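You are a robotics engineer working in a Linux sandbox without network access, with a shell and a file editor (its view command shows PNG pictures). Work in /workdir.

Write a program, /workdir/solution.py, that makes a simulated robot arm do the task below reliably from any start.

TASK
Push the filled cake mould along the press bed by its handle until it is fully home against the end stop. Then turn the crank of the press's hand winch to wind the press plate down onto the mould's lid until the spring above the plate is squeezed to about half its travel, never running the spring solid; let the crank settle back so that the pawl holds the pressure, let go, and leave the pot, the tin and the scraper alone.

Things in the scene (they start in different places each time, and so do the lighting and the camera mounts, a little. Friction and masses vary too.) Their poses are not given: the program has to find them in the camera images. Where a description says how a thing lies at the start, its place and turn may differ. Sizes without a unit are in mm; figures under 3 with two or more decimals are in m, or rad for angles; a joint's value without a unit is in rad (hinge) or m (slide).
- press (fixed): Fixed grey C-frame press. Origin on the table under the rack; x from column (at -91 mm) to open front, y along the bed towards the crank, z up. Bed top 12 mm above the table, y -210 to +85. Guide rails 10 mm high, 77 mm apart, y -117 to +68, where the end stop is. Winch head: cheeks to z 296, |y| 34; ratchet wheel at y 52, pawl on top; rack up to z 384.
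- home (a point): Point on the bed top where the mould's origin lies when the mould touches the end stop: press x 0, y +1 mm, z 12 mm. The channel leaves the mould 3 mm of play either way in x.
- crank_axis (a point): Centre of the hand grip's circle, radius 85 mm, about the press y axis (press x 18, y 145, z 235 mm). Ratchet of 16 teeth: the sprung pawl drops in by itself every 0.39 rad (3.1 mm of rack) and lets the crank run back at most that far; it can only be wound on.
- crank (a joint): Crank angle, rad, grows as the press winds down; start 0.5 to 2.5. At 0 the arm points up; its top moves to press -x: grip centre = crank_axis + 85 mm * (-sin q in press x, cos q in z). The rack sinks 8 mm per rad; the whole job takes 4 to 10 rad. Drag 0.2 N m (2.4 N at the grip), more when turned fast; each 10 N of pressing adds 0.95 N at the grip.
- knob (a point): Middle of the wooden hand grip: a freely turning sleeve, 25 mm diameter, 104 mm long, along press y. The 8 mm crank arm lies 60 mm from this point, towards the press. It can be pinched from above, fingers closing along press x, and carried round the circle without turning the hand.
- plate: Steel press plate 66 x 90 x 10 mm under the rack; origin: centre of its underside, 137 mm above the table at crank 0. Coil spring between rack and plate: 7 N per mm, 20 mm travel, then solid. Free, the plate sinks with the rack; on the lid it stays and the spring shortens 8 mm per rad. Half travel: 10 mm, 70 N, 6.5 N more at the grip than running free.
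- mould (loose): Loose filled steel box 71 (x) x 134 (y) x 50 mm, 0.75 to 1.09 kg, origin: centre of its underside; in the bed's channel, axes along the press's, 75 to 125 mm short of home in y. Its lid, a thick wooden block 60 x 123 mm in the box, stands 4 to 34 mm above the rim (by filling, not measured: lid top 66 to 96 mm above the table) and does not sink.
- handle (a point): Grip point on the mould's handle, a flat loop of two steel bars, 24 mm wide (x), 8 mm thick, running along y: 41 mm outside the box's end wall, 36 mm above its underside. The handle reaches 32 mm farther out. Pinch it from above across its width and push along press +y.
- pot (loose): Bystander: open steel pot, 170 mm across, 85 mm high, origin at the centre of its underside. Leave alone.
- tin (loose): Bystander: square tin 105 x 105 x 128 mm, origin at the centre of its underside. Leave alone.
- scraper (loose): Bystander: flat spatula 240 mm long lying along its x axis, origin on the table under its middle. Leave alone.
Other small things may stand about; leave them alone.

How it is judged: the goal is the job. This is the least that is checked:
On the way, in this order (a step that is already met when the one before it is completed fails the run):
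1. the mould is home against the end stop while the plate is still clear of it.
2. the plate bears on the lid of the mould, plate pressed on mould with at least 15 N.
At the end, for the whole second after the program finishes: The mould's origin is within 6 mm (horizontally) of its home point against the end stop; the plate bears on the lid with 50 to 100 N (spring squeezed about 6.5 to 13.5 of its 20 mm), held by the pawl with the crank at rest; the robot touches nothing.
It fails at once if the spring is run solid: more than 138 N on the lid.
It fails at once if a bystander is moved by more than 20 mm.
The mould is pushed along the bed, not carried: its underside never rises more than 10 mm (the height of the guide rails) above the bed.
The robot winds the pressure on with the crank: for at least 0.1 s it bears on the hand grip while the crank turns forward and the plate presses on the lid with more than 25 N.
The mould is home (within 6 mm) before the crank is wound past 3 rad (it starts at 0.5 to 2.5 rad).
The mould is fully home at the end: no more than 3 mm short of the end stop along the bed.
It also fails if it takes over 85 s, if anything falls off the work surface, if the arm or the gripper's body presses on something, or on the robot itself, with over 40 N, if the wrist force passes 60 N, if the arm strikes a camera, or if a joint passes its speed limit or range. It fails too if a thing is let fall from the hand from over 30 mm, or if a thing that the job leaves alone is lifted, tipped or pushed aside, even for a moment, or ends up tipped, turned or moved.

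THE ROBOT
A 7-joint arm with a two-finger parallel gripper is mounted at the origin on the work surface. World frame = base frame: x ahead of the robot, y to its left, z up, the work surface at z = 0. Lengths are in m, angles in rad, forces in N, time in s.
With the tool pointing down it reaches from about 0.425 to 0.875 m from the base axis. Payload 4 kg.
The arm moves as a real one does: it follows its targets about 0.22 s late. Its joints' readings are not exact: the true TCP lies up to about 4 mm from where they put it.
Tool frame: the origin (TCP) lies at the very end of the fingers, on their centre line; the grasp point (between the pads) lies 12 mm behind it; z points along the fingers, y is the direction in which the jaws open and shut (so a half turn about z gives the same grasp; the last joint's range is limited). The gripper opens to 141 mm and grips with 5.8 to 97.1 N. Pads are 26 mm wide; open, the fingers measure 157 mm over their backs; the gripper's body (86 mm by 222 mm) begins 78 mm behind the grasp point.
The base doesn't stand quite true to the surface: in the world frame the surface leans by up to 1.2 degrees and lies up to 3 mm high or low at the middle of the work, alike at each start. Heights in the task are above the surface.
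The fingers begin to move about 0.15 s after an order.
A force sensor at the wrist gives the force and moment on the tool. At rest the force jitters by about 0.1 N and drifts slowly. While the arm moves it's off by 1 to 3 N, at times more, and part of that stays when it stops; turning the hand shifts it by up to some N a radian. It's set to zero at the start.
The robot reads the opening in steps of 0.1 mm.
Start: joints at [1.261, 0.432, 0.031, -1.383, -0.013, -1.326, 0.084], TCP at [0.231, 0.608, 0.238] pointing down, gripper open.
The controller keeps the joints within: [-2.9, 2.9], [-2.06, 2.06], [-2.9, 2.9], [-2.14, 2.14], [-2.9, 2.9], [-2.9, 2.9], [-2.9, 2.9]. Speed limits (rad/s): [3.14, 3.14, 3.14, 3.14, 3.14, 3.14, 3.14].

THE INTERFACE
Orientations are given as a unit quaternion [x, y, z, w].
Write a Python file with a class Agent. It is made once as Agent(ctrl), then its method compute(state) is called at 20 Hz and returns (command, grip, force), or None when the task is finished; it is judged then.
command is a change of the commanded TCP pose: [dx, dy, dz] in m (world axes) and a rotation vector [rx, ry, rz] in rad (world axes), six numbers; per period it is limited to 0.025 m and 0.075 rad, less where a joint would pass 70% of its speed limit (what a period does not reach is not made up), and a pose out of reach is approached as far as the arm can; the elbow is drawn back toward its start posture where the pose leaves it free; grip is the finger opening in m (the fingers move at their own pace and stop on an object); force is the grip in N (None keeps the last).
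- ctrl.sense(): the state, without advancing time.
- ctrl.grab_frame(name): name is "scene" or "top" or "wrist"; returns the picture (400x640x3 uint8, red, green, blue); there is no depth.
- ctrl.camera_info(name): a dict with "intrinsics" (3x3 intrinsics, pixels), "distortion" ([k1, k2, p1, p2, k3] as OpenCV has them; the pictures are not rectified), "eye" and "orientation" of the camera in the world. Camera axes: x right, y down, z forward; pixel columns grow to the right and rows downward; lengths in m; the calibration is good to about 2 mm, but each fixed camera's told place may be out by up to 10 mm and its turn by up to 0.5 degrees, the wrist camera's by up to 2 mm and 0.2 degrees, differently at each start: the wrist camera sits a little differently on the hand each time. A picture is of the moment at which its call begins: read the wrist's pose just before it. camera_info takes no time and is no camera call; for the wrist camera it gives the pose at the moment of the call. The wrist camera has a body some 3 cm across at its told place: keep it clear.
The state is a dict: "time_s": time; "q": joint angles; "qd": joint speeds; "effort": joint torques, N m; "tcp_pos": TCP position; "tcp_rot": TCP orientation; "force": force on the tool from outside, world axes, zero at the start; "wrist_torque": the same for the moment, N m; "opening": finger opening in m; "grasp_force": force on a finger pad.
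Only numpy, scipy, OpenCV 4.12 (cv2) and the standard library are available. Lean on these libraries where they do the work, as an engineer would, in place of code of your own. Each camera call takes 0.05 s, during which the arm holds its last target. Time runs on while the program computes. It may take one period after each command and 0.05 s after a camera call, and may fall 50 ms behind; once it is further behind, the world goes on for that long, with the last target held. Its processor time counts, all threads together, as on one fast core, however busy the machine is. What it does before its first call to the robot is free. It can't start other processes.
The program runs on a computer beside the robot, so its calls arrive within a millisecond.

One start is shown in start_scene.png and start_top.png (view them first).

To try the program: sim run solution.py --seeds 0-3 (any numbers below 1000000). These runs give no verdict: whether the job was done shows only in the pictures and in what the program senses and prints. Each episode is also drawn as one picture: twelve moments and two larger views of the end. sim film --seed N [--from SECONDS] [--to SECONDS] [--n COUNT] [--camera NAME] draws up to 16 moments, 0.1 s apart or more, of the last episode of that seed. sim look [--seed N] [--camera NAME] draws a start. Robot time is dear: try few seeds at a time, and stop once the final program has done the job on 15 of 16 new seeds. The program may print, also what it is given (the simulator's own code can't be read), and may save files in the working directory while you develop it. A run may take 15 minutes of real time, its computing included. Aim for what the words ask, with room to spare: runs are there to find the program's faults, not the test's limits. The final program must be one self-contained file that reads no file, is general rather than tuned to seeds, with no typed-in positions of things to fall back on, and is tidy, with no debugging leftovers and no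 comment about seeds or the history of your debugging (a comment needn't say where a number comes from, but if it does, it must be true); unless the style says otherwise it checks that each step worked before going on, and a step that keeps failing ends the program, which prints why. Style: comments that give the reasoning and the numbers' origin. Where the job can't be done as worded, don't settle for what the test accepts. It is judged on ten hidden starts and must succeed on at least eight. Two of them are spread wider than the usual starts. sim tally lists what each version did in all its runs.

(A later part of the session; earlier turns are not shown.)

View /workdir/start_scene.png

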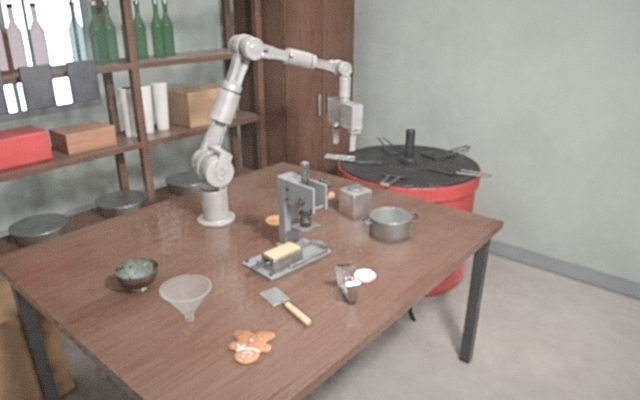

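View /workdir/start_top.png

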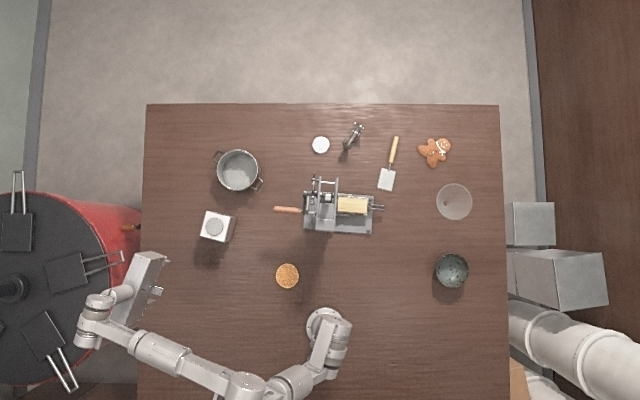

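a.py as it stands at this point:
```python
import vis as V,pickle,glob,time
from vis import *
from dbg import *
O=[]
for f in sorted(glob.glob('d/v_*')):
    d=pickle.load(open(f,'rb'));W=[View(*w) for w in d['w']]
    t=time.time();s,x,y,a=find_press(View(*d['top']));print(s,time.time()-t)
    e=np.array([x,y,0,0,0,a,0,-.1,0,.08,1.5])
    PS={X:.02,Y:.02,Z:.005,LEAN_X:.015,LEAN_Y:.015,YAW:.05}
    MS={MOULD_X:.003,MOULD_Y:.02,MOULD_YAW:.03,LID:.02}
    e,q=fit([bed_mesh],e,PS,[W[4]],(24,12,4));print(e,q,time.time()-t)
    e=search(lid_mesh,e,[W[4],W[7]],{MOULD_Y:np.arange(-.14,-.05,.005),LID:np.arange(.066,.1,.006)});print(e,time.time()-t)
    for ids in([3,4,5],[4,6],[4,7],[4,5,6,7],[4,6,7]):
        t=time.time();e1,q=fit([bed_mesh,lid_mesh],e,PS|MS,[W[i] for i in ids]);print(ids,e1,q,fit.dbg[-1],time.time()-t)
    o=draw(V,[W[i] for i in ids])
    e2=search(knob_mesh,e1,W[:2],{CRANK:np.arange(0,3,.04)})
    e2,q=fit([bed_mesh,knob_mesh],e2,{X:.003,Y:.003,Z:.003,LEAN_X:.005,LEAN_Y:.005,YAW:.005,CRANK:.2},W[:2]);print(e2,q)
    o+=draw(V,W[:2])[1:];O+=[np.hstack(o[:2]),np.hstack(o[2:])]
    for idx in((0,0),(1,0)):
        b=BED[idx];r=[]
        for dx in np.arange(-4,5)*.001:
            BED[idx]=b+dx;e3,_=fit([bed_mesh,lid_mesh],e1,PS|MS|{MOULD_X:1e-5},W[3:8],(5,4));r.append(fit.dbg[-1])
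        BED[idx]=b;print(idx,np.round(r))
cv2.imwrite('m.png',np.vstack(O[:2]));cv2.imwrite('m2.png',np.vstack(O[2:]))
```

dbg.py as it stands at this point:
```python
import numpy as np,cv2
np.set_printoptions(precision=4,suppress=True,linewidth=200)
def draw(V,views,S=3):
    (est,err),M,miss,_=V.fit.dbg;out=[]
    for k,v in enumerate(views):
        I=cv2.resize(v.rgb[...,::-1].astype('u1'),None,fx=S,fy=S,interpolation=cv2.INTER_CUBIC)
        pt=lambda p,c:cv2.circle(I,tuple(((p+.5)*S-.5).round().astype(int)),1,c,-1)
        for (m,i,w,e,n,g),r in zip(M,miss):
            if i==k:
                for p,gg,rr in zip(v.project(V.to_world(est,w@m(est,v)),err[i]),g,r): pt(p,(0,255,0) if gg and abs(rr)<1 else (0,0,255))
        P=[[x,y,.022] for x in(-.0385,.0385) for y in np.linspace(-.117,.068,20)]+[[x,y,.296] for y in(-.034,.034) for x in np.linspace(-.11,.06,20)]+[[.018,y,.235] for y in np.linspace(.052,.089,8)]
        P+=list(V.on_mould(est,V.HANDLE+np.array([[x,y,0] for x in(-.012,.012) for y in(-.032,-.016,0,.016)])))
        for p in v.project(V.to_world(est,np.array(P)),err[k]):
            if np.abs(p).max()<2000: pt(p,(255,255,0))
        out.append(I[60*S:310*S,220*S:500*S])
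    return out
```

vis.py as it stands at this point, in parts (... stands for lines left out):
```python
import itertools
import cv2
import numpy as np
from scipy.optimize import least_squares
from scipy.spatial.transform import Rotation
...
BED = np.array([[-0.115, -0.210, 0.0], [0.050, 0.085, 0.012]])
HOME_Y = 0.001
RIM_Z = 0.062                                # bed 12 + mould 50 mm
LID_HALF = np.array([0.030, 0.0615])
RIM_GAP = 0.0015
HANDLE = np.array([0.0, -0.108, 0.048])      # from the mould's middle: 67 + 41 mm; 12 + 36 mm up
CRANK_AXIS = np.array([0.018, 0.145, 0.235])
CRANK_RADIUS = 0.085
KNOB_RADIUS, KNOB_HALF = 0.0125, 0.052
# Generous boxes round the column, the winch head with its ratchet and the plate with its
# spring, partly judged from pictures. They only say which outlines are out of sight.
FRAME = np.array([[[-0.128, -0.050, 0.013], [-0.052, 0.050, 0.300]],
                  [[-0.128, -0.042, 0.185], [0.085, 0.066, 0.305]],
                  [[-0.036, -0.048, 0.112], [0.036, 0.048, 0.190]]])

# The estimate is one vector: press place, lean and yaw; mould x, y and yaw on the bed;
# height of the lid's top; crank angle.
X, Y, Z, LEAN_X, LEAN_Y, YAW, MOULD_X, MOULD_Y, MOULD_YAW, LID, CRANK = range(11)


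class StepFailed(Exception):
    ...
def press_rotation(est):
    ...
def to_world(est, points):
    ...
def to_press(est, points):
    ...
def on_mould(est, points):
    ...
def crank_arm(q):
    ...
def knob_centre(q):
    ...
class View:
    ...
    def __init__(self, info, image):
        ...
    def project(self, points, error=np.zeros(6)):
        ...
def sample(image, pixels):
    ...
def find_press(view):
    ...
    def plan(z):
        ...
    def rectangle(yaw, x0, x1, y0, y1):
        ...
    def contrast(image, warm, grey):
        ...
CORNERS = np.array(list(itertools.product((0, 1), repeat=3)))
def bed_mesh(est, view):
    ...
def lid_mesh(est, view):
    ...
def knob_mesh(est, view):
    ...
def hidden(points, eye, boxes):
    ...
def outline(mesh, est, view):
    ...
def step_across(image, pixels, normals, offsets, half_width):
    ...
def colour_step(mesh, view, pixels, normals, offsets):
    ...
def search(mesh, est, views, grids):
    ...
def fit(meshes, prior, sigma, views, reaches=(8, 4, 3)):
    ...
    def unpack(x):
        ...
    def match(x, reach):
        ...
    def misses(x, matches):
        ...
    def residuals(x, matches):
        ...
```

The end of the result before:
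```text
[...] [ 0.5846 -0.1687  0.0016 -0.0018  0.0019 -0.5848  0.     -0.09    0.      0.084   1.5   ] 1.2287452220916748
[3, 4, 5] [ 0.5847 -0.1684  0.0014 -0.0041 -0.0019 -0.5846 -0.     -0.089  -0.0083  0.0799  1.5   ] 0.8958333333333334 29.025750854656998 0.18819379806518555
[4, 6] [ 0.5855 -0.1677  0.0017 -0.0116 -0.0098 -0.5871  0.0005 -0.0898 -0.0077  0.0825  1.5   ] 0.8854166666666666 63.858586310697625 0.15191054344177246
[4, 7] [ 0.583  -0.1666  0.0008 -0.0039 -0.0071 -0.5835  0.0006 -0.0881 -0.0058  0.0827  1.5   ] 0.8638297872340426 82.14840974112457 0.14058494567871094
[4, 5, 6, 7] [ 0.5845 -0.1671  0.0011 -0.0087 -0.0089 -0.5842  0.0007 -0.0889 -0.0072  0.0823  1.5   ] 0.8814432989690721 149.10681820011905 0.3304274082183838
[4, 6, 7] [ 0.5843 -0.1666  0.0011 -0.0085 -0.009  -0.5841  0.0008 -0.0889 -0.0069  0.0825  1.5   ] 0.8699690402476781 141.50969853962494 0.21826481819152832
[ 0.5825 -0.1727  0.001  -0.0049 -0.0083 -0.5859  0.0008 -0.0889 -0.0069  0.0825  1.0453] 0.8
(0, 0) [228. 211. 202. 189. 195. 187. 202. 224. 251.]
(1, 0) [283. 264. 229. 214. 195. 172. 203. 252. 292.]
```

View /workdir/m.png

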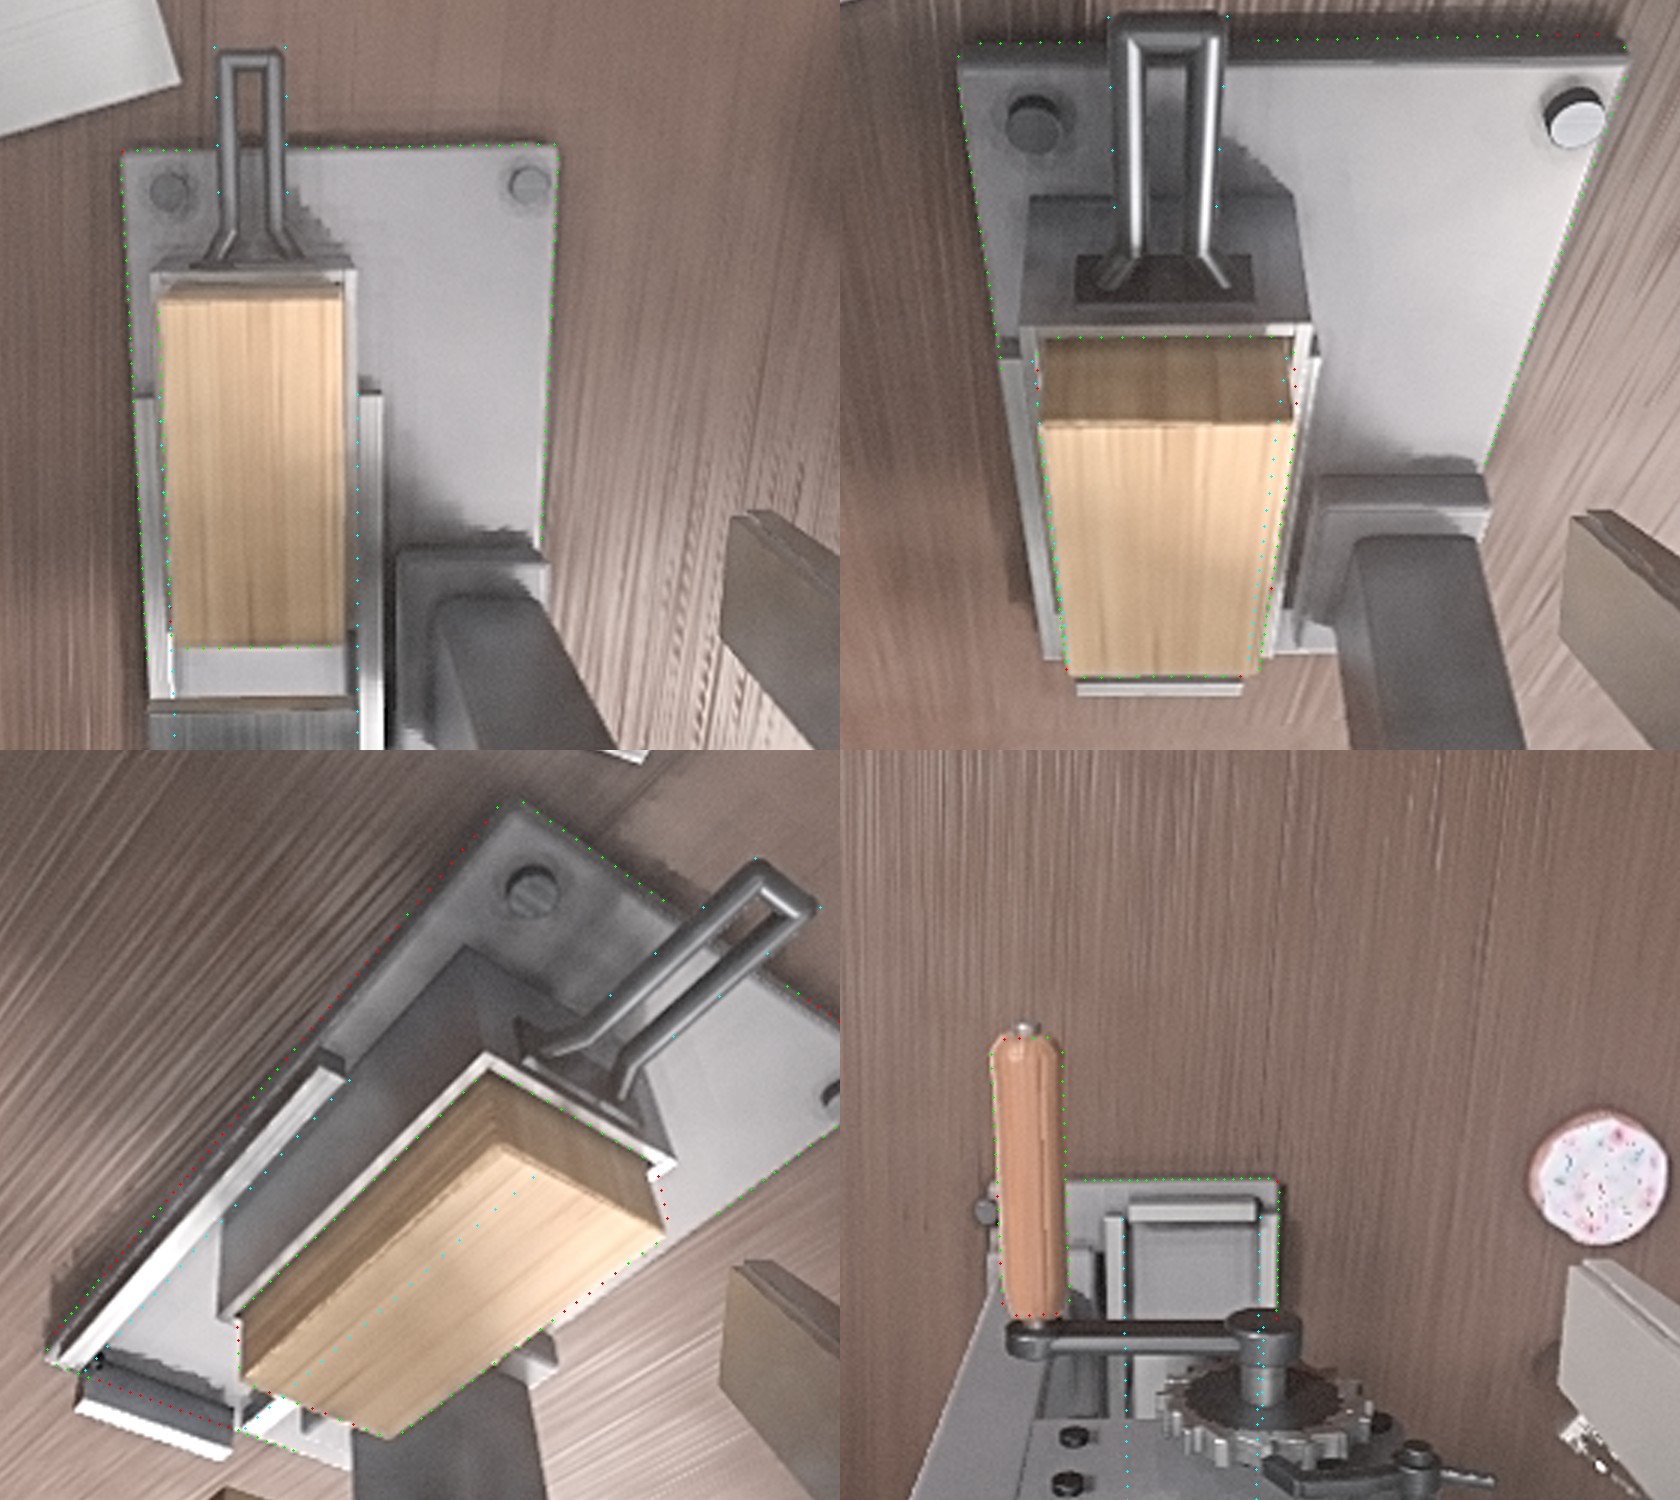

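```bash
cd /workdir; cat > k.py <<'E'
import pickle,glob,numpy as np
from scipy.spatial.transform import Rotation as R
from scipy.optimize import least_squares
q4=[1.2728,1.2802,1.0193,1.0577,1.5226,1.6247,1.2769,.9177,1.4802,.2506,1.0208,.8746,1.1641,1.5864,1.694,1.6476,1.186,1.5605]
C=np.array([[0,-.9675,-.2528],[1,0,0],[0,-.2528,.9675]]);P=[];Z=[]
for f in sorted(glob.glob('d/v_*')):
    for c,_ in pickle.load(open(f,'rb'))['w']:
        T=R.from_quat(c['orientation']).as_matrix()@C.T;P.append(c['eye']-T@[.0797,-.0098,-.1973]);Z.append(T[:,2])
P,Z=np.array(P),np.array(Z)
r=least_squares(lambda x:np.linalg.norm(P-x[0]*Z-[0,0,x[1]],axis=1)-x[2]*np.cos(np.array(q4)/2),[.4,.3,.9]);print(r.x,r.fun.round(4))
E
python3 k.py
cat > act.py <<'E'


# ------------------------------------- Acting -------------------------------------

PERIOD = 0.05
OPEN = 0.14                  # fingers out of the wrist camera's way
AJAR = 0.06                  # 17 mm each side of the handle or the grip
PAD = np.array([0.0, 0.0, 0.012])   # from the TCP up to the grasp point, hand pointing down
TRAVEL_Z = 0.425             # fingertips 4 cm above the rack
WRIST_LENGTH = 0.40
ATTEMPTS = 3
MIN_FIT = 0.5                # share of an outline that must be found; good fits give 0.75 or more
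GIVE = 0.00015               # m/s of yielding per N of side load

PLATE_Z = 0.137              # underside of the plate at crank angle 0
FEED = 0.008                 # m of rack per rad
TOOTH = 2 * np.pi / 16
HALF_TRAVEL = 0.010
GRIP_LOAD = 7000 * 0.095     # N at the hand grip per m of squeeze: 7 N/mm, 0.95 N per 10 N

# What is known before a fit: the top picture's pose, the table's lean, the mould's play...
ROUGH = {X: 0.02, Y: 0.02, Z: 0.005, LEAN_X: 0.012, LEAN_Y: 0.012, YAW: 0.05}
MOULD = {MOULD_X: 0.003, MOULD_Y: 0.02, MOULD_YAW: 0.03}
# ...and how far a fitted press seems to shift as the arm's reading error (4 mm) changes with posture.
REPOSED = {X: 0.003, Y: 0.003, Z: 0.002, LEAN_X: 0.005, LEAN_Y: 0.005, YAW: 0.005}


class Agent:
    """The job is written as generators that yield one command per control period."""

    def __init__(self, ctrl):
        self.ctrl = ctrl
        self.state = None
        self.target_pos = self.target_rot = None  # our copy of the commanded TCP pose
        self.opening, self.grip_force = OPEN, 20.0
        self.est = None
        self.job = self.run()

    def compute(self, state):
        self.state = state
        return next(self.job, None)

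    def run(self):
        yield from self.wait(0.4)
        self.sync_target()
        try:
            yield from self.attempt(self.locate_press)
            yield from self.travel([-0.02, -0.16], azimuth=-90)
            yield from self.attempt(self.measure_mould)
            yield from self.attempt(self.push_home)
            yield from self.travel([-0.02, 0.15], azimuth=90)
            yield from self.attempt(self.take_crank)
            yield from self.wind()
            yield from self.let_go()
        except StepFailed as failure:
            print(f"Giving up: {failure}")
            if self.opening < AJAR:
                yield from self.let_go()

    def attempt(self, step):
        for tries in range(ATTEMPTS):
            try:
                return (yield from step(tries))
            except StepFailed as failure:
                if tries == ATTEMPTS - 1:
                    raise
                print(f"Trying again: {failure}")

    # ---- Motion; places and forces are in the press frame ----

    def wait(self, seconds):
        for _ in range(round(seconds / PERIOD)):
            yield np.zeros(6), self.opening, self.grip_force

    def sync_target(self):
        """At rest and touching nothing, the arm is where it is commanded to be."""
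        self.target_pos = np.array(self.state["tcp_pos"])
        self.target_rot = Rotation.from_quat(self.state["tcp_rot"])

    def command(self, pos, rot):
        change = np.r_[pos - self.target_pos, (rot * self.target_rot.inv()).as_rotvec()]
        self.target_pos, self.target_rot = pos, rot
        return change, self.opening, self.grip_force

    def nudge(self, shift):
        return self.command(self.target_pos + press_rotation(self.est).apply(shift), self.target_rot)

    def pad_position(self):
        return to_press(self.est, self.state["tcp_pos"]) + PAD

    def force(self):
        return press_rotation(self.est).apply(self.state["force"] - self.force_zero, inverse=True)

    def glide(self, place, azimuth, tilt=0, speed=0.25):
        """Straight, smooth move of the TCP. The camera side of the hand faces `azimuth`
        (degrees from press x) and the hand leans that way by `tilt` degrees."""
        pos0, rot0 = self.target_pos, self.target_rot
        rot = press_rotation(self.est) * Rotation.from_euler("ZYX", [azimuth, tilt, 180], degrees=True)
        shift, turn = to_world(self.est, place) - pos0, (rot * rot0.inv()).as_rotvec()
        # The profile peaks at 1.57 times its mean: 0.85 rad/s stays under the 1.5 rad/s limit.
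        steps = int(max(0.3, np.linalg.norm(shift) / speed, np.linalg.norm(turn) / 0.85) / PERIOD) + 1
        for share in (1 - np.cos(np.linspace(0, np.pi, steps + 1)[1:])) / 2:
            yield self.command(pos0 + share * shift, Rotation.from_rotvec(share * turn) * rot0)

    def move(self, place, azimuth, tilt=0, speed=0.25, tolerance=0.002):
        """Glide and come to rest, making up for whatever the controller dropped on the way."""
        for _ in range(ATTEMPTS):
            yield from self.glide(place, azimuth, tilt, speed)
            yield from self.wait(0.45)
            for _ in range(20):
                if np.abs(self.state["qd"]).max() < 0.008:
                    break
                yield from self.wait(PERIOD)
            miss = np.linalg.norm(self.state["tcp_pos"] - self.target_pos)
            askew = (Rotation.from_quat(self.state["tcp_rot"]) * self.target_rot.inv()).magnitude()
            print('move',round(self.state['time_s'],1),np.round([miss*1000,askew*1000],1),self.state['q'].round(2))  #DBG
            if max(miss, 0.3 * askew) < tolerance:
                return
            self.sync_target()
        raise StepFailed(f"the arm stays {miss * 1000:.0f} mm and {askew:.2f} rad from a pose it needs")

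    def travel(self, xy, azimuth):
        """Go to one side of the press, over the top of the rack."""
        pos, rot = self.target_pos, self.target_rot
        hand_x = (press_rotation(self.est).inv() * rot).apply([1, 0, 0])
        start_azimuth = np.degrees(np.arctan2(hand_x[1], hand_x[0]))
        start = to_press(self.est, pos)[:2]
        yield from self.glide([*start, TRAVEL_Z], start_azimuth)
        # Turning in two halves takes the camera past the press's front, away from the base:
        # the other way round the last joint would run out of range.
        yield from self.glide([*(start + xy) / 2, TRAVEL_Z], (start_azimuth + azimuth) / 2)
        yield from self.glide([*xy, TRAVEL_Z], azimuth)

    def look(self, place, azimuth, tilt=0):
        self.opening = OPEN
        yield from self.move(place, azimuth, tilt, tolerance=0.01)
        return self.picture("wrist")

    def picture(self, camera):
        return View(self.ctrl.camera_info(camera), self.ctrl.grab_frame(camera))

    def pinch(self, point, azimuth, width, name):
        """Come down on a point and close on it, yielding sideways so that it centres the hand."""
        self.opening = AJAR
        yield from self.move(point - PAD + [0, 0, 0.07], azimuth)
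        yield from self.move(point - PAD, azimuth, speed=0.08)
        self.force_zero = np.array(self.state["force"])
        self.opening = 0.0
        for _ in range(24):
            yield self.nudge(GIVE * PERIOD * self.force() * [1, 0, 1])
        found = self.state["opening"]
        if abs(found - width) > 0.004:
            yield from self.let_go()
            raise StepFailed(f"the fingers closed to {found * 1000:.0f} mm: that is not the {name}")

    def let_go(self):
        self.opening = AJAR
        for _ in range(40):
            if self.state["opening"] > AJAR - 0.005:
                break
            yield from self.wait(PERIOD)
        for rise in np.diff(-np.cos(np.linspace(0, np.pi, 17))) * 0.04:  # 8 cm, straight up
            yield self.nudge([0, 0, rise])
        yield from self.wait(0.3)

    # ---- The mould ----

    def locate_press(self, tries):
        yield from self.wait(PERIOD)
        score, x, y, yaw = find_press(self.picture("top"))
        if score < 0.6:
            raise StepFailed(f"no press in the top picture (best match {score:.2f})")
        # Mould, lid and crank start from the middle of their stated ranges, to be measured next.
        self.est = np.array([x, y, 0, 0, 0, yaw, 0, -0.1, 0, 0.081, 1.5])

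    def slant_poses(self):
        """Two leaning poses, 30 degrees apart, that show the lid's height above the rim.

        Leaning swings the wrist far out, so the pair is chosen that keeps it nearest mid-reach.
        """
        tilt = 35

        def around(azimuth, distance):
            angle = np.radians(azimuth)
            return [distance * np.cos(angle), -0.1 + distance * np.sin(angle), 0.15]

        def stretch(azimuth):
            wrist = to_world(self.est, around(azimuth, 0.11 + WRIST_LENGTH * np.sin(np.radians(tilt))))
            return max(abs(np.hypot(*wrist[:2]) - 0.65), 0.15)

        pairs = [(-60, -90), (-120, -90), (-105, -135), (-75, -45)]
        pair = min(pairs, key=lambda azimuths: max(map(stretch, azimuths)))
        return [(around(azimuth, 0.11), azimuth, tilt) for azimuth in pair]

    def measure_mould(self, tries):
        """Press pose, mould pose and lid height, from one picture from above and two slanting."""
        views = [(yield from self.look([-0.02, -0.16, 0.25 + 0.04 * tries], -90))]
        est, quality = fit([bed_mesh], self.est, ROUGH, views, reaches=(28, 14, 6, 3))
        if quality < MIN_FIT:
            raise StepFailed(f"only {quality:.0%} of the bed's outline found")
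        self.est = est
        for pose in self.slant_poses():
            views.append((yield from self.look(*pose)))
        est = search(lid_mesh, est, views, {MOULD_Y: np.arange(-0.145, -0.05, 0.005),
                                            LID: np.arange(0.064, 0.102, 0.005)})
        est, quality = fit([bed_mesh, lid_mesh], est, ROUGH | MOULD | {LID: 0.02}, views)
        print('mould',est,quality)  #DBG
        if quality < MIN_FIT or not RIM_Z < est[LID] < 0.105:
            raise StepFailed(f"mould not measured ({quality:.0%} of outline, lid at {est[LID] * 1000:.0f} mm)")
        self.est = est

    def push_home(self, tries):
        yield from self.glide(on_mould(self.est, HANDLE) * [1, 1, 0] + [0, 0, 0.14], -90)
        yield from self.pinch(on_mould(self.est, HANDLE), -90, 0.024, "mould's handle")
        stopped = yield from self.push_to_stop()
        yield from self.let_go()
        self.est[MOULD_Y] = self.pad_position()[1] - HANDLE[1]
        yield from self.glide([0, -0.18, 0.15], -90)
        view = yield from self.look(*self.slant_poses()[1])
        est = search(lid_mesh, self.est, [view], {MOULD_Y: np.arange(-0.145, 0.01, 0.003)})
        est, quality = fit([bed_mesh, lid_mesh], est, REPOSED | MOULD, [view])
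        print('home',stopped,self.est[MOULD_Y],est,quality)  #DBG
        if quality >= MIN_FIT:
            self.est = est
        short = HOME_Y - self.est[MOULD_Y]
        if not stopped or short > 0.003:
            raise StepFailed(f"the mould is {short * 1000:.1f} mm short of home, "
                             f"end stop {'felt' if stopped else 'not felt'}")

    def push_to_stop(self):
        """Slide the held mould along the bed; returns whether it ran against something firm."""
        home = HOME_Y + HANDLE[1]
        friction, speed, stopped = [], 0.0, False
        while not stopped and to_press(self.est, self.target_pos)[1] < home + 0.012:
            # Creep over the last 6 mm: the arm runs on for 0.22 s after the stop is felt.
            far = home - to_press(self.est, self.target_pos)[1] > 0.006
            speed = min(speed + 0.005, 0.045) if far else 0.006
            # Across the bed and upwards the hand yields, so that the rails and the bed guide.
            yield self.nudge(PERIOD * (GIVE * self.force() * [1, 0, 1] + [0, speed, 0]))
            resistance = -self.force()[1]
            if far:
                friction.append(resistance)
            # Sliding 1.1 kg takes under 11 N; more than 22 N on the way is a jam.
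            stopped = resistance > (22 if far else max(12, np.median(friction or [0]) + 7))
        for _ in range(12):  # ease off, so that nothing springs when the fingers open
            yield self.nudge(PERIOD * GIVE * (self.force() + [0, 3, 0]))
        return stopped

    # ---- The crank ----

    def take_crank(self, tries):
        """Find the grip from two places 13 cm apart (which gives its height) and pinch it."""
        views = []
        for x in (0.02, -0.11):
            views.append((yield from self.look([x, 0.15 + 0.015 * tries, 0.385], 90)))
        est = search(knob_mesh, self.est, views, {CRANK: np.arange(0, 3.1, 0.04)})
        est, quality = fit([bed_mesh, knob_mesh], est, REPOSED | {CRANK: 0.2}, views)
        print('crank',est,quality)  #DBG
        if quality < MIN_FIT:
            raise StepFailed(f"only {quality:.0%} of the outline of the grip or the bed found")
        self.est = est
        yield from self.pinch(knob_centre(est[CRANK]), 90, 2 * KNOB_RADIUS, "crank's grip")
        self.axis = CRANK_AXIS.copy()
        self.angle = self.target_angle = est[CRANK]

    def turn(self, rate):
        """One period of carrying the grip round at `rate`; returns the force resisting winding on."""
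        outward = crank_arm(self.angle)
        # Force along the crank arm or its axle means that our circle is misplaced: move it.
        force = self.force()
        give = GIVE * PERIOD * ((force @ outward) * outward + force * [0, 1, 0])
        self.axis += give
        chord = CRANK_RADIUS * (crank_arm(self.target_angle + rate * PERIOD) - crank_arm(self.target_angle))
        self.target_angle += rate * PERIOD
        yield self.nudge(chord + give)
        x, _, z = self.pad_position() - self.axis
        self.angle = np.unwrap([self.angle, np.arctan2(-x, z)])[1]
        return -self.force() @ crank_arm(self.angle + np.pi / 2)

    def wind(self):
        touch = (PLATE_Z - self.est[LID]) / FEED
        goal = touch + HALF_TRAVEL / FEED + TOOTH / 2
        rate = 0.0
        while goal - self.target_angle > 0.002:
            rate = min(rate + 0.04, 0.6, 0.05 + 1.5 * (goal - self.target_angle))
            load = yield from self.turn(rate)
            if np.linalg.norm(self.force()) > 35:
                raise StepFailed("the crank binds")
        for _ in range(14):
            load = yield from self.turn(0.0)
        print('peak',touch,goal,self.angle,load)  #DBG
        while load > -1 and self.target_angle > goal - 1.5 * TOOTH:
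            load = yield from self.turn(-0.1)
        for _ in range(14):
            load = yield from self.turn(-GIVE * load / CRANK_RADIUS)
        print('rest',self.angle,self.angle/TOOTH,(self.angle-touch)*8,self.axis-CRANK_AXIS)  #DBG
E
cat > log.py <<'E'

import pickle as _p
np.set_printoptions(precision=4,suppress=True,linewidth=200)
_A=Agent
class Agent(_A):
    def __init__(s,c): super().__init__(c); s.L=[]; s.P=[]; s.E=[]
    def picture(s,n):
        w=(s.ctrl.camera_info(n),s.ctrl.grab_frame(n)); s.P.append(w); s.E.append(None if s.est is None else s.est.copy()); return View(*w)
    def compute(s,st):
        r=super().compute(st)
        if s.est is not None and getattr(s,'force_zero',None) is not None:
            s.L.append(np.r_[st['time_s'],s.pad_position(),to_press(s.est,s.target_pos)+PAD,s.force(),st['opening'],st['grasp_force'],getattr(s,'angle',0) or 0,getattr(s,'target_angle',0) or 0,st['q']])
        if r is None:
            n=f'/workdir/d/r_{s.P[0][0]["eye"][0]:.5f}.pk';print(n)
            _p.dump(dict(L=np.array(s.L),P=s.P,E=s.E,est=s.est),open(n,'wb'))
        return r
E
python3 - <<'E'
s=open('vis.py').read()
s=s.replace("[0.036, 0.048, 0.190]]])","[0.036, 0.048, 0.190]],\n                  [[-0.048, 0.066, 0.013], [0.048, 0.078, 0.045]]])")
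open('vis.py','w').write(s)
E
cat > mk.sh <<'E'
cat vis.py act.py log.py > dev.py; cat vis.py act.py | grep -v '#DBG' > solution.py
E
sh mk.sh; time sim run dev.py --seeds 1
```

```text
[0.32946192 0.22766208 0.94526587] [ 0.0058 -0.0062 -0.006  -0.0081 -0.0057 -0.0013 -0.0089  0.0031  0.0034
  0.0098  0.024   0.0049 -0.0059 -0.0036 -0.0007 -0.0153  0.0007  0.0029]
seed 1: ran (53.18 s, 0.93 s of it while the program computed)
  peaks (forces smoothed over 0.04 s; joint_speed as a share of its limit): {'wrist_N': 13.36, 'joint_speed': 0.34}
  printed:
    move 7.7 [3.4 6.4] [-0.12  0.34 -0.25 -1.51  0.08 -1.3   1.14]
    move 10.1 [3.4 6.4] [-0.76  0.5   0.   -1.57  0.59 -1.32  1.04]
    move 12.3 [3.3 6.2] [-0.77  0.71  0.24 -1.21  0.32 -1.61  0.89]
    mould [ 0.5559 -0.0708 -0.001  -0.0127  0.0119  0.0685 -0.0027 -0.1081 -0.0073  0.0898  1.5   ] 0.8641304347826086
    move 15.1 [3.2 6.3] [-0.39  0.5   0.02 -1.59 -0.04 -1.05  1.15]
    move 15.9 [1.2 1.7] [-0.39  0.51  0.02 -1.58 -0.03 -1.05  1.14]
    move 17.2 [1.6 2.1] [-0.39  0.58  0.   -1.64 -0.02 -0.92  1.13]
    move 27.4 [1.  1.1] [-0.75  0.72  0.22 -1.2   0.33 -1.61  0.9 ]
    home True 0.002532171277958739 [ 0.5553 -0.0682 -0.001  -0.0099  0.0065  0.0695 -0.0015 -0.0033 -0.0113  0.0898  1.5   ] 0.8918918918918919
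    Trying again: the mould is 4.3 mm short of home, end stop felt
    move 29.9 [0.5 0.9] [-0.23  0.43  0.01 -1.72 -0.02 -1.    1.29]
    move 32.3 [0.2 0.4] [-0.21  0.52 -0.02 -1.77 -0.   -0.86  1.28]
    move 39.7 [0.9 1.2] [-0.75  0.71  0.22 -1.21  0.33 -1.6   0.89]
    home True 0.004543863918995736 [ 0.5553 -0.0679 -0.0006 -0.008   0.004   0.0698 -0.0009 -0.0055 -0.0195  0.0898  1.5   ] 0.9361702127659575
    Trying again: the mould is 6.5 mm short of home, end stop felt
    move 42.2 [0.5 0.8] [-0.23  0.43  0.01 -1.72 -0.02 -1.    1.29]
    move 44.5 [0.3 0.5] [-0.21  0.52 -0.02 -1.77 -0.   -0.86  1.27]
    move 51.8 [0.9 1.2] [-0.75  0.71  0.22 -1.21  0.33 -1.6   0.89]
    home True 0.0015295591821286592 [ 0.5552 -0.0677 -0.0001 -0.0058 -0.0002  0.0701 -0.0005 -0.0091 -0.0173  0.0898  1.5   ] 0.8780487804878049
    Giving up: the mould is 10.1 mm short of home, end stop felt
    /workdir/d/r_0.41151.pk
seed 1 drawn, picture: /workdir/pics/film_4_1.png
1 run

real	1m41.468s
user	0m0.058s
sys	0m0.010s
```

```bash
cd /workdir; python3 -c "
import pickle,numpy as np,cv2
np.set_printoptions(precision=1,suppress=True,linewidth=200,threshold=99999)
d=pickle.load(open('d/r_0.41151.pk','rb'));L=d['L'][:,:12]*[1,*[1000]*6,1,1,1,1000,1]
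print(L[:160:2])
I=[w[1][...,::-1] for w in d['P'][1:]]
cv2.imwrite('m.png',np.vstack([np.hstack(I[i:i+2]) for i in (0,2,4)]))"; sim film --seed 1 --from 20 --to 27 --n 16 --camera wrist
```

View /workdir/m.png

```text
[[  17.2   -2.5 -216.7   49.1   -3.5 -216.1   48.     0.     0.     0.    60.     0. ]
 [  17.3   -2.5 -216.6   49.    -3.5 -216.1   48.    -0.2    0.    -0.2   60.     0. ]
 [  17.4   -2.6 -216.6   48.8   -3.5 -216.1   48.    -0.1    0.1   -0.    56.9    0. ]
 [  17.5   -2.6 -216.6   48.8   -3.5 -216.1   48.     0.1   -0.    -0.1   44.6    0. ]
 [  17.6   -2.7 -216.6   48.7   -3.5 -216.1   48.     0.     0.1   -0.1   30.7    0. ]
 [  17.7   -2.9 -216.5   48.7   -3.5 -216.1   48.    -0.2    0.     0.    23.8   20. ]
 [  17.8   -2.9 -216.5   48.7   -3.5 -216.1   48.    -0.2    0.1   -0.3   23.8   20. ]
 [  17.9   -2.9 -216.5   48.7   -3.6 -216.1   48.    -0.2    0.2   -0.6   23.8   20. ]
 [  18.    -2.9 -216.5   48.7   -3.6 -216.1   48.    -0.1    0.     1.3   23.8   20. ]
 [  18.1   -2.9 -216.5   48.7   -3.6 -216.1   48.    -0.1    0.2    1.7   23.8   20. ]
 [  18.2   -2.9 -216.5   48.7   -3.6 -216.1   48.1    0.2   -0.1    1.9   23.8   20. ]
 [  18.3   -2.9 -216.5   48.6   -3.6 -216.1   48.1    0.1   -0.1    2.1   23.8   20. ]
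 [  18.4   -2.9 -216.5   48.6   -3.5 -215.9   48.1    0.2   -0.2    2.3   23.8   20. ]
 [  18.5   -2.9 -216.5   48.6   -3.5 -214.6   48.2    0.6   -0.3    2.6   23.8   20. ]
 [  18.6   -2.9 -216.5   48.7   -3.5 -212.4   48.2    0.8   -1.     1.5   23.8   20. ]
 [  18.7   -2.9 -216.5   48.7   -3.5 -209.1   48.2   -0.2   -2.4    0.6   23.8   20. ]
 [  18.8   -2.4 -215.5   48.6   -3.5 -204.9   48.2   -0.8   -2.3    3.8   23.8   20. ]
 [  18.9   -2.2 -214.8   48.6   -3.5 -200.4   48.4    0.2   -3.6    8.1   23.8   20. ]
 [  19.    -2.9 -212.7   48.6   -3.5 -195.9   48.5   -0.3   -3.7    7.7   23.8   20. ]
 [  19.1   -3.3 -209.1   48.6   -3.5 -191.4   48.6   -0.3   -3.9    7.3   23.8   20. ]
 [  19.2   -3.2 -204.6   48.6   -3.6 -186.9   48.7    0.2   -3.6    7.3   23.8   20. ]
 [  19.3   -3.  -199.8   48.7   -3.6 -182.4   48.8   -0.3   -3.5    7.3   23.8   20. ]
 [  19.4   -2.7 -194.8   48.7   -3.6 -177.9   48.9   -0.3   -3.3    7.2   23.8   20. ]
 [  19.5   -2.3 -189.7   48.7   -3.6 -173.4   49.    -0.2   -3.6    6.9   23.8   20. ]
 [  19.6   -2.  -184.6   48.7   -3.6 -168.9   49.1   -0.3   -3.     6.8   23.8   20. ]
 [  19.7   -2.  -180.1   48.7   -3.6 -164.4   49.2   -0.3   -3.3    6.4   23.8   20. ]
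 [  19.8   -2.1 -175.5   48.8   -3.6 -159.9   49.3    0.2   -3.2    6.    23.8   20. ]
 [  19.9   -2.1 -170.9   48.8   -3.6 -155.4   49.4   -0.2   -3.1    5.8   23.8   20. ]
 [  20.    -2.1 -166.3   48.8   -3.6 -150.9   49.5   -0.4   -2.9    5.6   23.8   20. ]
 [  20.1   -2.2 -161.7   48.8   -3.6 -146.4   49.6   -0.4   -2.6    5.5   23.8   20. ]
 [  20.2   -2.2 -157.1   48.8   -3.6 -141.9   49.6   -0.    -2.3    5.    23.8   20. ]
 [  20.3   -2.2 -152.5   48.8   -3.6 -137.4   49.7   -0.1   -2.7    4.6   23.8   20. ]
 [  20.4   -2.3 -147.6   48.9   -3.6 -132.9   49.8    0.5   -2.6    3.2   23.8   20. ]
 [  20.5   -2.6 -141.    48.9   -3.6 -128.4   49.8   -0.    -2.3    3.3   23.8   20. ]
 [  20.6   -2.7 -135.2   48.9   -3.6 -123.9   49.8    0.    -2.2    0.1   23.8   20. ]
 [  20.7   -3.1 -130.4   49.    -3.6 -119.4   49.8    0.    -1.4   -1.9   23.8   20. ]
 [  20.8   -3.3 -125.7   49.    -3.6 -114.9   49.8   -0.1   -1.4   -3.7   23.8   20. ]
 [  20.9   -3.3 -121.4   49.3   -3.6 -112.3   49.7    0.1   -1.1   -4.3   23.8   20. ]
 [  21.    -3.1 -117.4   49.7   -3.6 -111.7   49.6    0.    -0.6   -4.6   23.8   20. ]
 [  21.1   -2.9 -114.4   49.9   -3.6 -111.1   49.6    0.    -0.4   -4.8   23.8   20. ]
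 [  21.2   -2.8 -113.    50.1   -3.6 -110.5   49.5    0.    -0.8   -4.9   23.8   20. ]
 [  21.3   -2.9 -112.3   50.2   -3.6 -109.9   49.4    0.1   -0.8   -4.6   23.8   20. ]
 [  21.4   -2.8 -111.6   50.2   -3.6 -109.3   49.3   -0.    -0.9   -4.5   23.8   20. ]
 [  21.5   -2.9 -111.5   50.2   -3.6 -108.7   49.3   -0.3   -2.1   -4.4   23.8   20. ]
 [  21.6   -3.  -111.5   50.3   -3.6 -108.1   49.2   -0.    -3.2   -4.2   23.8   20. ]
 [  21.7   -3.  -111.5   50.3   -3.6 -107.5   49.1    0.    -3.7   -4.2   23.8   20. ]
 [  21.8   -2.9 -111.5   50.4   -3.6 -106.9   49.1    0.2   -4.7   -3.8   23.8   20. ]
 [  21.9   -3.1 -111.5   50.5   -3.6 -106.3   49.     0.7   -4.6   -4.1   23.8   20. ]
 [  22.    -3.4 -111.5   50.5   -3.6 -105.7   49.     1.1   -4.9   -4.3   23.8   20. ]
 [  22.1   -3.5 -111.5   50.5   -3.5 -105.1   48.9    1.3   -7.    -3.9   23.8   20. ]
 [  22.2   -3.3 -111.4   50.7   -3.5 -104.5   48.8    1.2   -8.5   -3.7   23.8   20. ]
 [  22.3   -3.3 -111.4   50.7   -3.5 -103.9   48.8    1.1   -9.2   -3.5   23.8   20. ]
 [  22.4   -3.3 -111.4   50.8   -3.5 -103.3   48.7    1.2  -10.1   -3.5   23.8   20. ]
 [  22.5   -3.2 -111.4   50.9   -3.5 -102.7   48.7    1.2  -10.7   -3.3   23.8   20. ]
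 [  22.6   -3.3 -111.4   50.9   -3.4 -102.1   48.6    1.2  -11.7   -3.2   23.8   20. ]
 [  22.7   -3.2 -111.4   51.    -3.4 -102.3   48.6    1.2  -12.5   -3.3   23.8   20. ]
 [  22.8   -3.3 -111.4   51.    -3.4 -102.4   48.5    1.4  -12.8   -3.    23.8   20. ]
 [  22.9   -3.3 -111.4   51.1   -3.4 -102.6   48.5    1.5  -12.7   -3.1   23.8   20. ]
 [  23.    -3.3 -111.4   51.1   -3.4 -102.7   48.5    1.4  -12.5   -3.1   23.8   20. ]
 [  23.1   -3.3 -111.4   51.1   -3.3 -102.8   48.4    1.4  -12.2   -2.9   23.8   20. ]
 [  23.2   -3.3 -111.4   51.1   -3.3 -103.    48.4    1.5  -12.    -2.9   23.8   20. ]
 [  23.3   -3.3 -111.4   51.1   -3.3 -103.    48.4    1.5  -11.6   -2.9   23.8   20. ]
 [  23.4   -3.3 -111.4   51.1   -3.3 -103.    48.4    1.4  -11.4   -3.    23.8   20. ]
 [  23.5   -1.4 -105.1   50.6   -3.3 -103.    48.4    1.6   -5.6    1.3   32.6    0. ]
 [  23.6   -1.5 -105.1   50.6   -3.3 -103.    48.4    0.5   -4.3    1.5   46.2    0. ]
 [  23.7   -1.5 -105.1   50.7   -3.3 -103.    49.1    0.9   -4.5    1.3   57.6    0. ]
 [  23.8   -1.7 -105.    50.7   -3.3 -103.    55.1    1.3   -4.9    1.9   59.7    0. ]
 [  23.9   -2.7 -104.9   50.8   -3.3 -103.    66.1    1.7   -5.     2.4   60.     0. ]
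 [  24.    -5.4 -103.4   52.7   -3.3 -103.    80.6    0.1   -4.     0.    60.     0. ]
 [  24.1   -5.5  -97.    59.7   -3.3 -103.    96.2   -1.2   -0.2   -0.8   60.     0. ]
 [  24.2   -2.   -93.8   72.4   -3.3 -103.   110.6    0.2    2.3   -0.3   60.     0. ]
 [  24.3   -0.5  -98.    87.3   -3.3 -103.   121.6    0.4   -1.     0.1   60.     0. ]
 [  24.4   -1.6 -101.9  101.5   -3.3 -103.   127.6   -0.6   -1.8    0.1   60.     0. ]
 [  24.5   -1.5 -102.4  113.7   -3.3 -103.   128.4    0.4    0.2   -0.    60.     0. ]
 [  24.6   -2.4 -103.9  121.7   -3.3 -103.   128.4   -0.9   -1.7   -1.1   60.     0. ]
 [  24.7   -3.2 -105.   125.6   -3.3 -103.   128.4   -0.5   -3.3   -1.9   60.     0. ]
 [  24.8   -3.5 -105.5  127.3   -3.2 -106.8  130.    -0.8   -3.4   -2.1   60.     0. ]
 [  24.9   -3.6 -105.7  128.3   -2.  -132.9  141.4   -0.8   -3.5   -2.3   60.     0. ]
 [  25.    -2.6 -107.2  131.6   -0.6 -165.5  155.7    0.     0.1   -1.5   60.     0. ]
 [  25.1    0.9 -119.6  141.4    0.  -180.   162.     1.1    1.5   -0.    60.     0. ]]
picture: /workdir/pics/part_0_1.png
```

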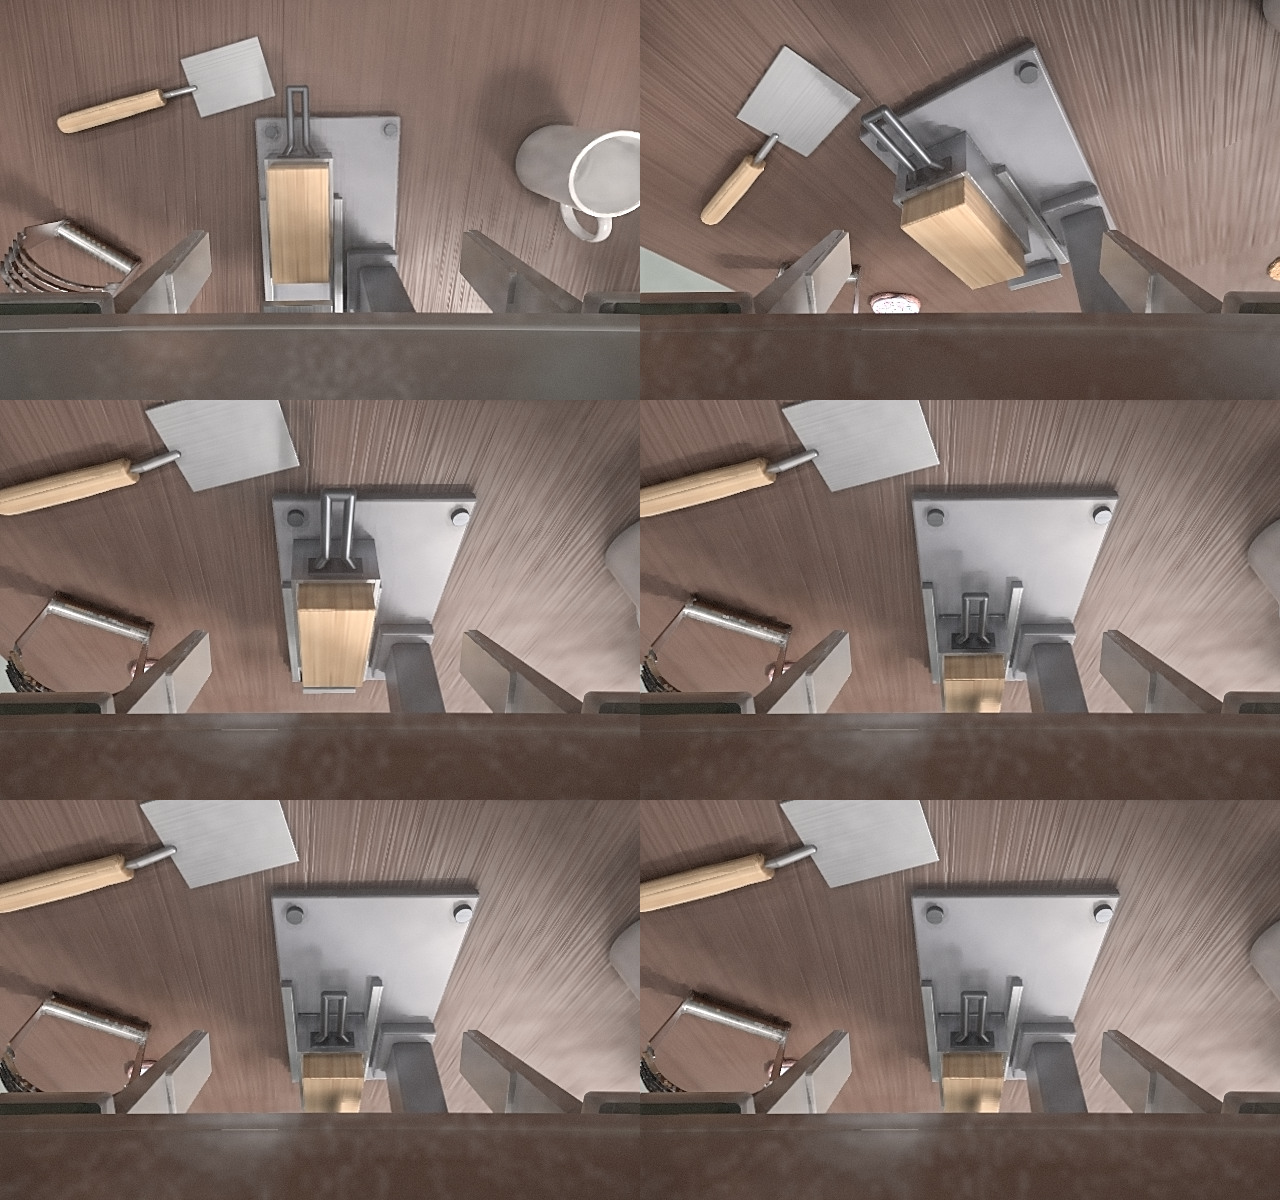

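```bash
cd /workdir; cat > c.py <<'E'
import solution as S, vis as V,pickle,glob,time
from vis import *
from dbg import *
d=pickle.load(open('d/r_0.41151.pk','rb'));W=[View(*w) for w in d['P']]
e=d['E'][2];print(e)
e=search(lid_mesh,e,W[1:4],{MOULD_Y:np.arange(-.145,-.05,.005),LID:np.arange(.064,.102,.005)});print(e)
e,q=fit([bed_mesh,lid_mesh],e,S.ROUGH|S.MOULD|{LID:.02},W[1:4]);print(e,q,fit.dbg[0][1])
o=draw(V,W[1:4])
e,q=fit([bed_mesh,lid_mesh],d['E'][6],S.REPOSED|S.MOULD,W[6:7]);print(e,q,fit.dbg[0][1])
o+=draw(V,W[6:7])
cv2.imwrite('m.png',np.vstack([np.hstack(o[:2]),np.hstack(o[2:])]))
print(np.c_[np.arange(84,106),W[3].warmth[84:106,400:420].mean(1),W[3].brightness[84:106,400:420].mean(1),(W[3].rgb[84:106,400:420]@[1,0,-1]).mean(1)])
E
python3 c.py
```

View /workdir/m.png

```text
[ 0.5562 -0.0753  0.0015 -0.0034  0.      0.0667  0.     -0.1     0.      0.081   1.5   ]
[ 0.5562 -0.0753  0.0015 -0.0034  0.      0.0667  0.     -0.105   0.      0.089   1.5   ]
[ 0.5559 -0.0708 -0.001  -0.0127  0.0119  0.0685 -0.0027 -0.1081 -0.0073  0.0898  1.5   ] 0.8641304347826086 [[-0.0002 -0.0017 -0.0026  0.0039  0.0004  0.0006]
 [ 0.0006 -0.0006  0.0013  0.      0.0002 -0.0019]
 [-0.      0.0004  0.0017 -0.0014  0.0002  0.0014]]
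[ 0.5552 -0.0677 -0.0002 -0.0056  0.0006  0.0702 -0.0006 -0.0088 -0.0193  0.0898  1.5   ] 0.9285714285714286 [[ 0.      0.0001 -0.0001 -0.0005 -0.0003 -0.0005]]
[[ 84.       0.1643  92.9615  16.9   ]
 [ 85.       0.1617  83.1018  15.2   ]
 [ 86.       0.1564  81.6213  13.95  ]
 [ 87.       0.1485  81.1451  12.85  ]
 [ 88.       0.1408  81.1423  12.05  ]
 [ 89.       0.1323  78.6359  11.05  ]
 [ 90.       0.125   76.743   10.35  ]
 [ 91.       0.1163  76.3927   9.5   ]
 [ 92.       0.106   75.548    8.6   ]
 [ 93.       0.0939  74.8071   7.6   ]
 [ 94.       0.0811  75.9207   6.55  ]
 [ 95.       0.0694  77.0563   5.75  ]
 [ 96.       0.057   77.6721   4.9   ]
 [ 97.       0.0434  79.498    4.    ]
 [ 98.       0.0308  91.5946   3.35  ]
 [ 99.       0.0192 124.9601   2.35  ]
 [100.       0.0127 140.5791   1.8   ]
 [101.       0.0101 164.0283   1.65  ]
 [102.       0.0101 193.3434   1.9   ]
 [103.       0.0107 203.6206   2.15  ]
 [104.       0.0115 202.3764   2.35  ]
 [105.       0.0122 200.3604   2.55  ]]
```

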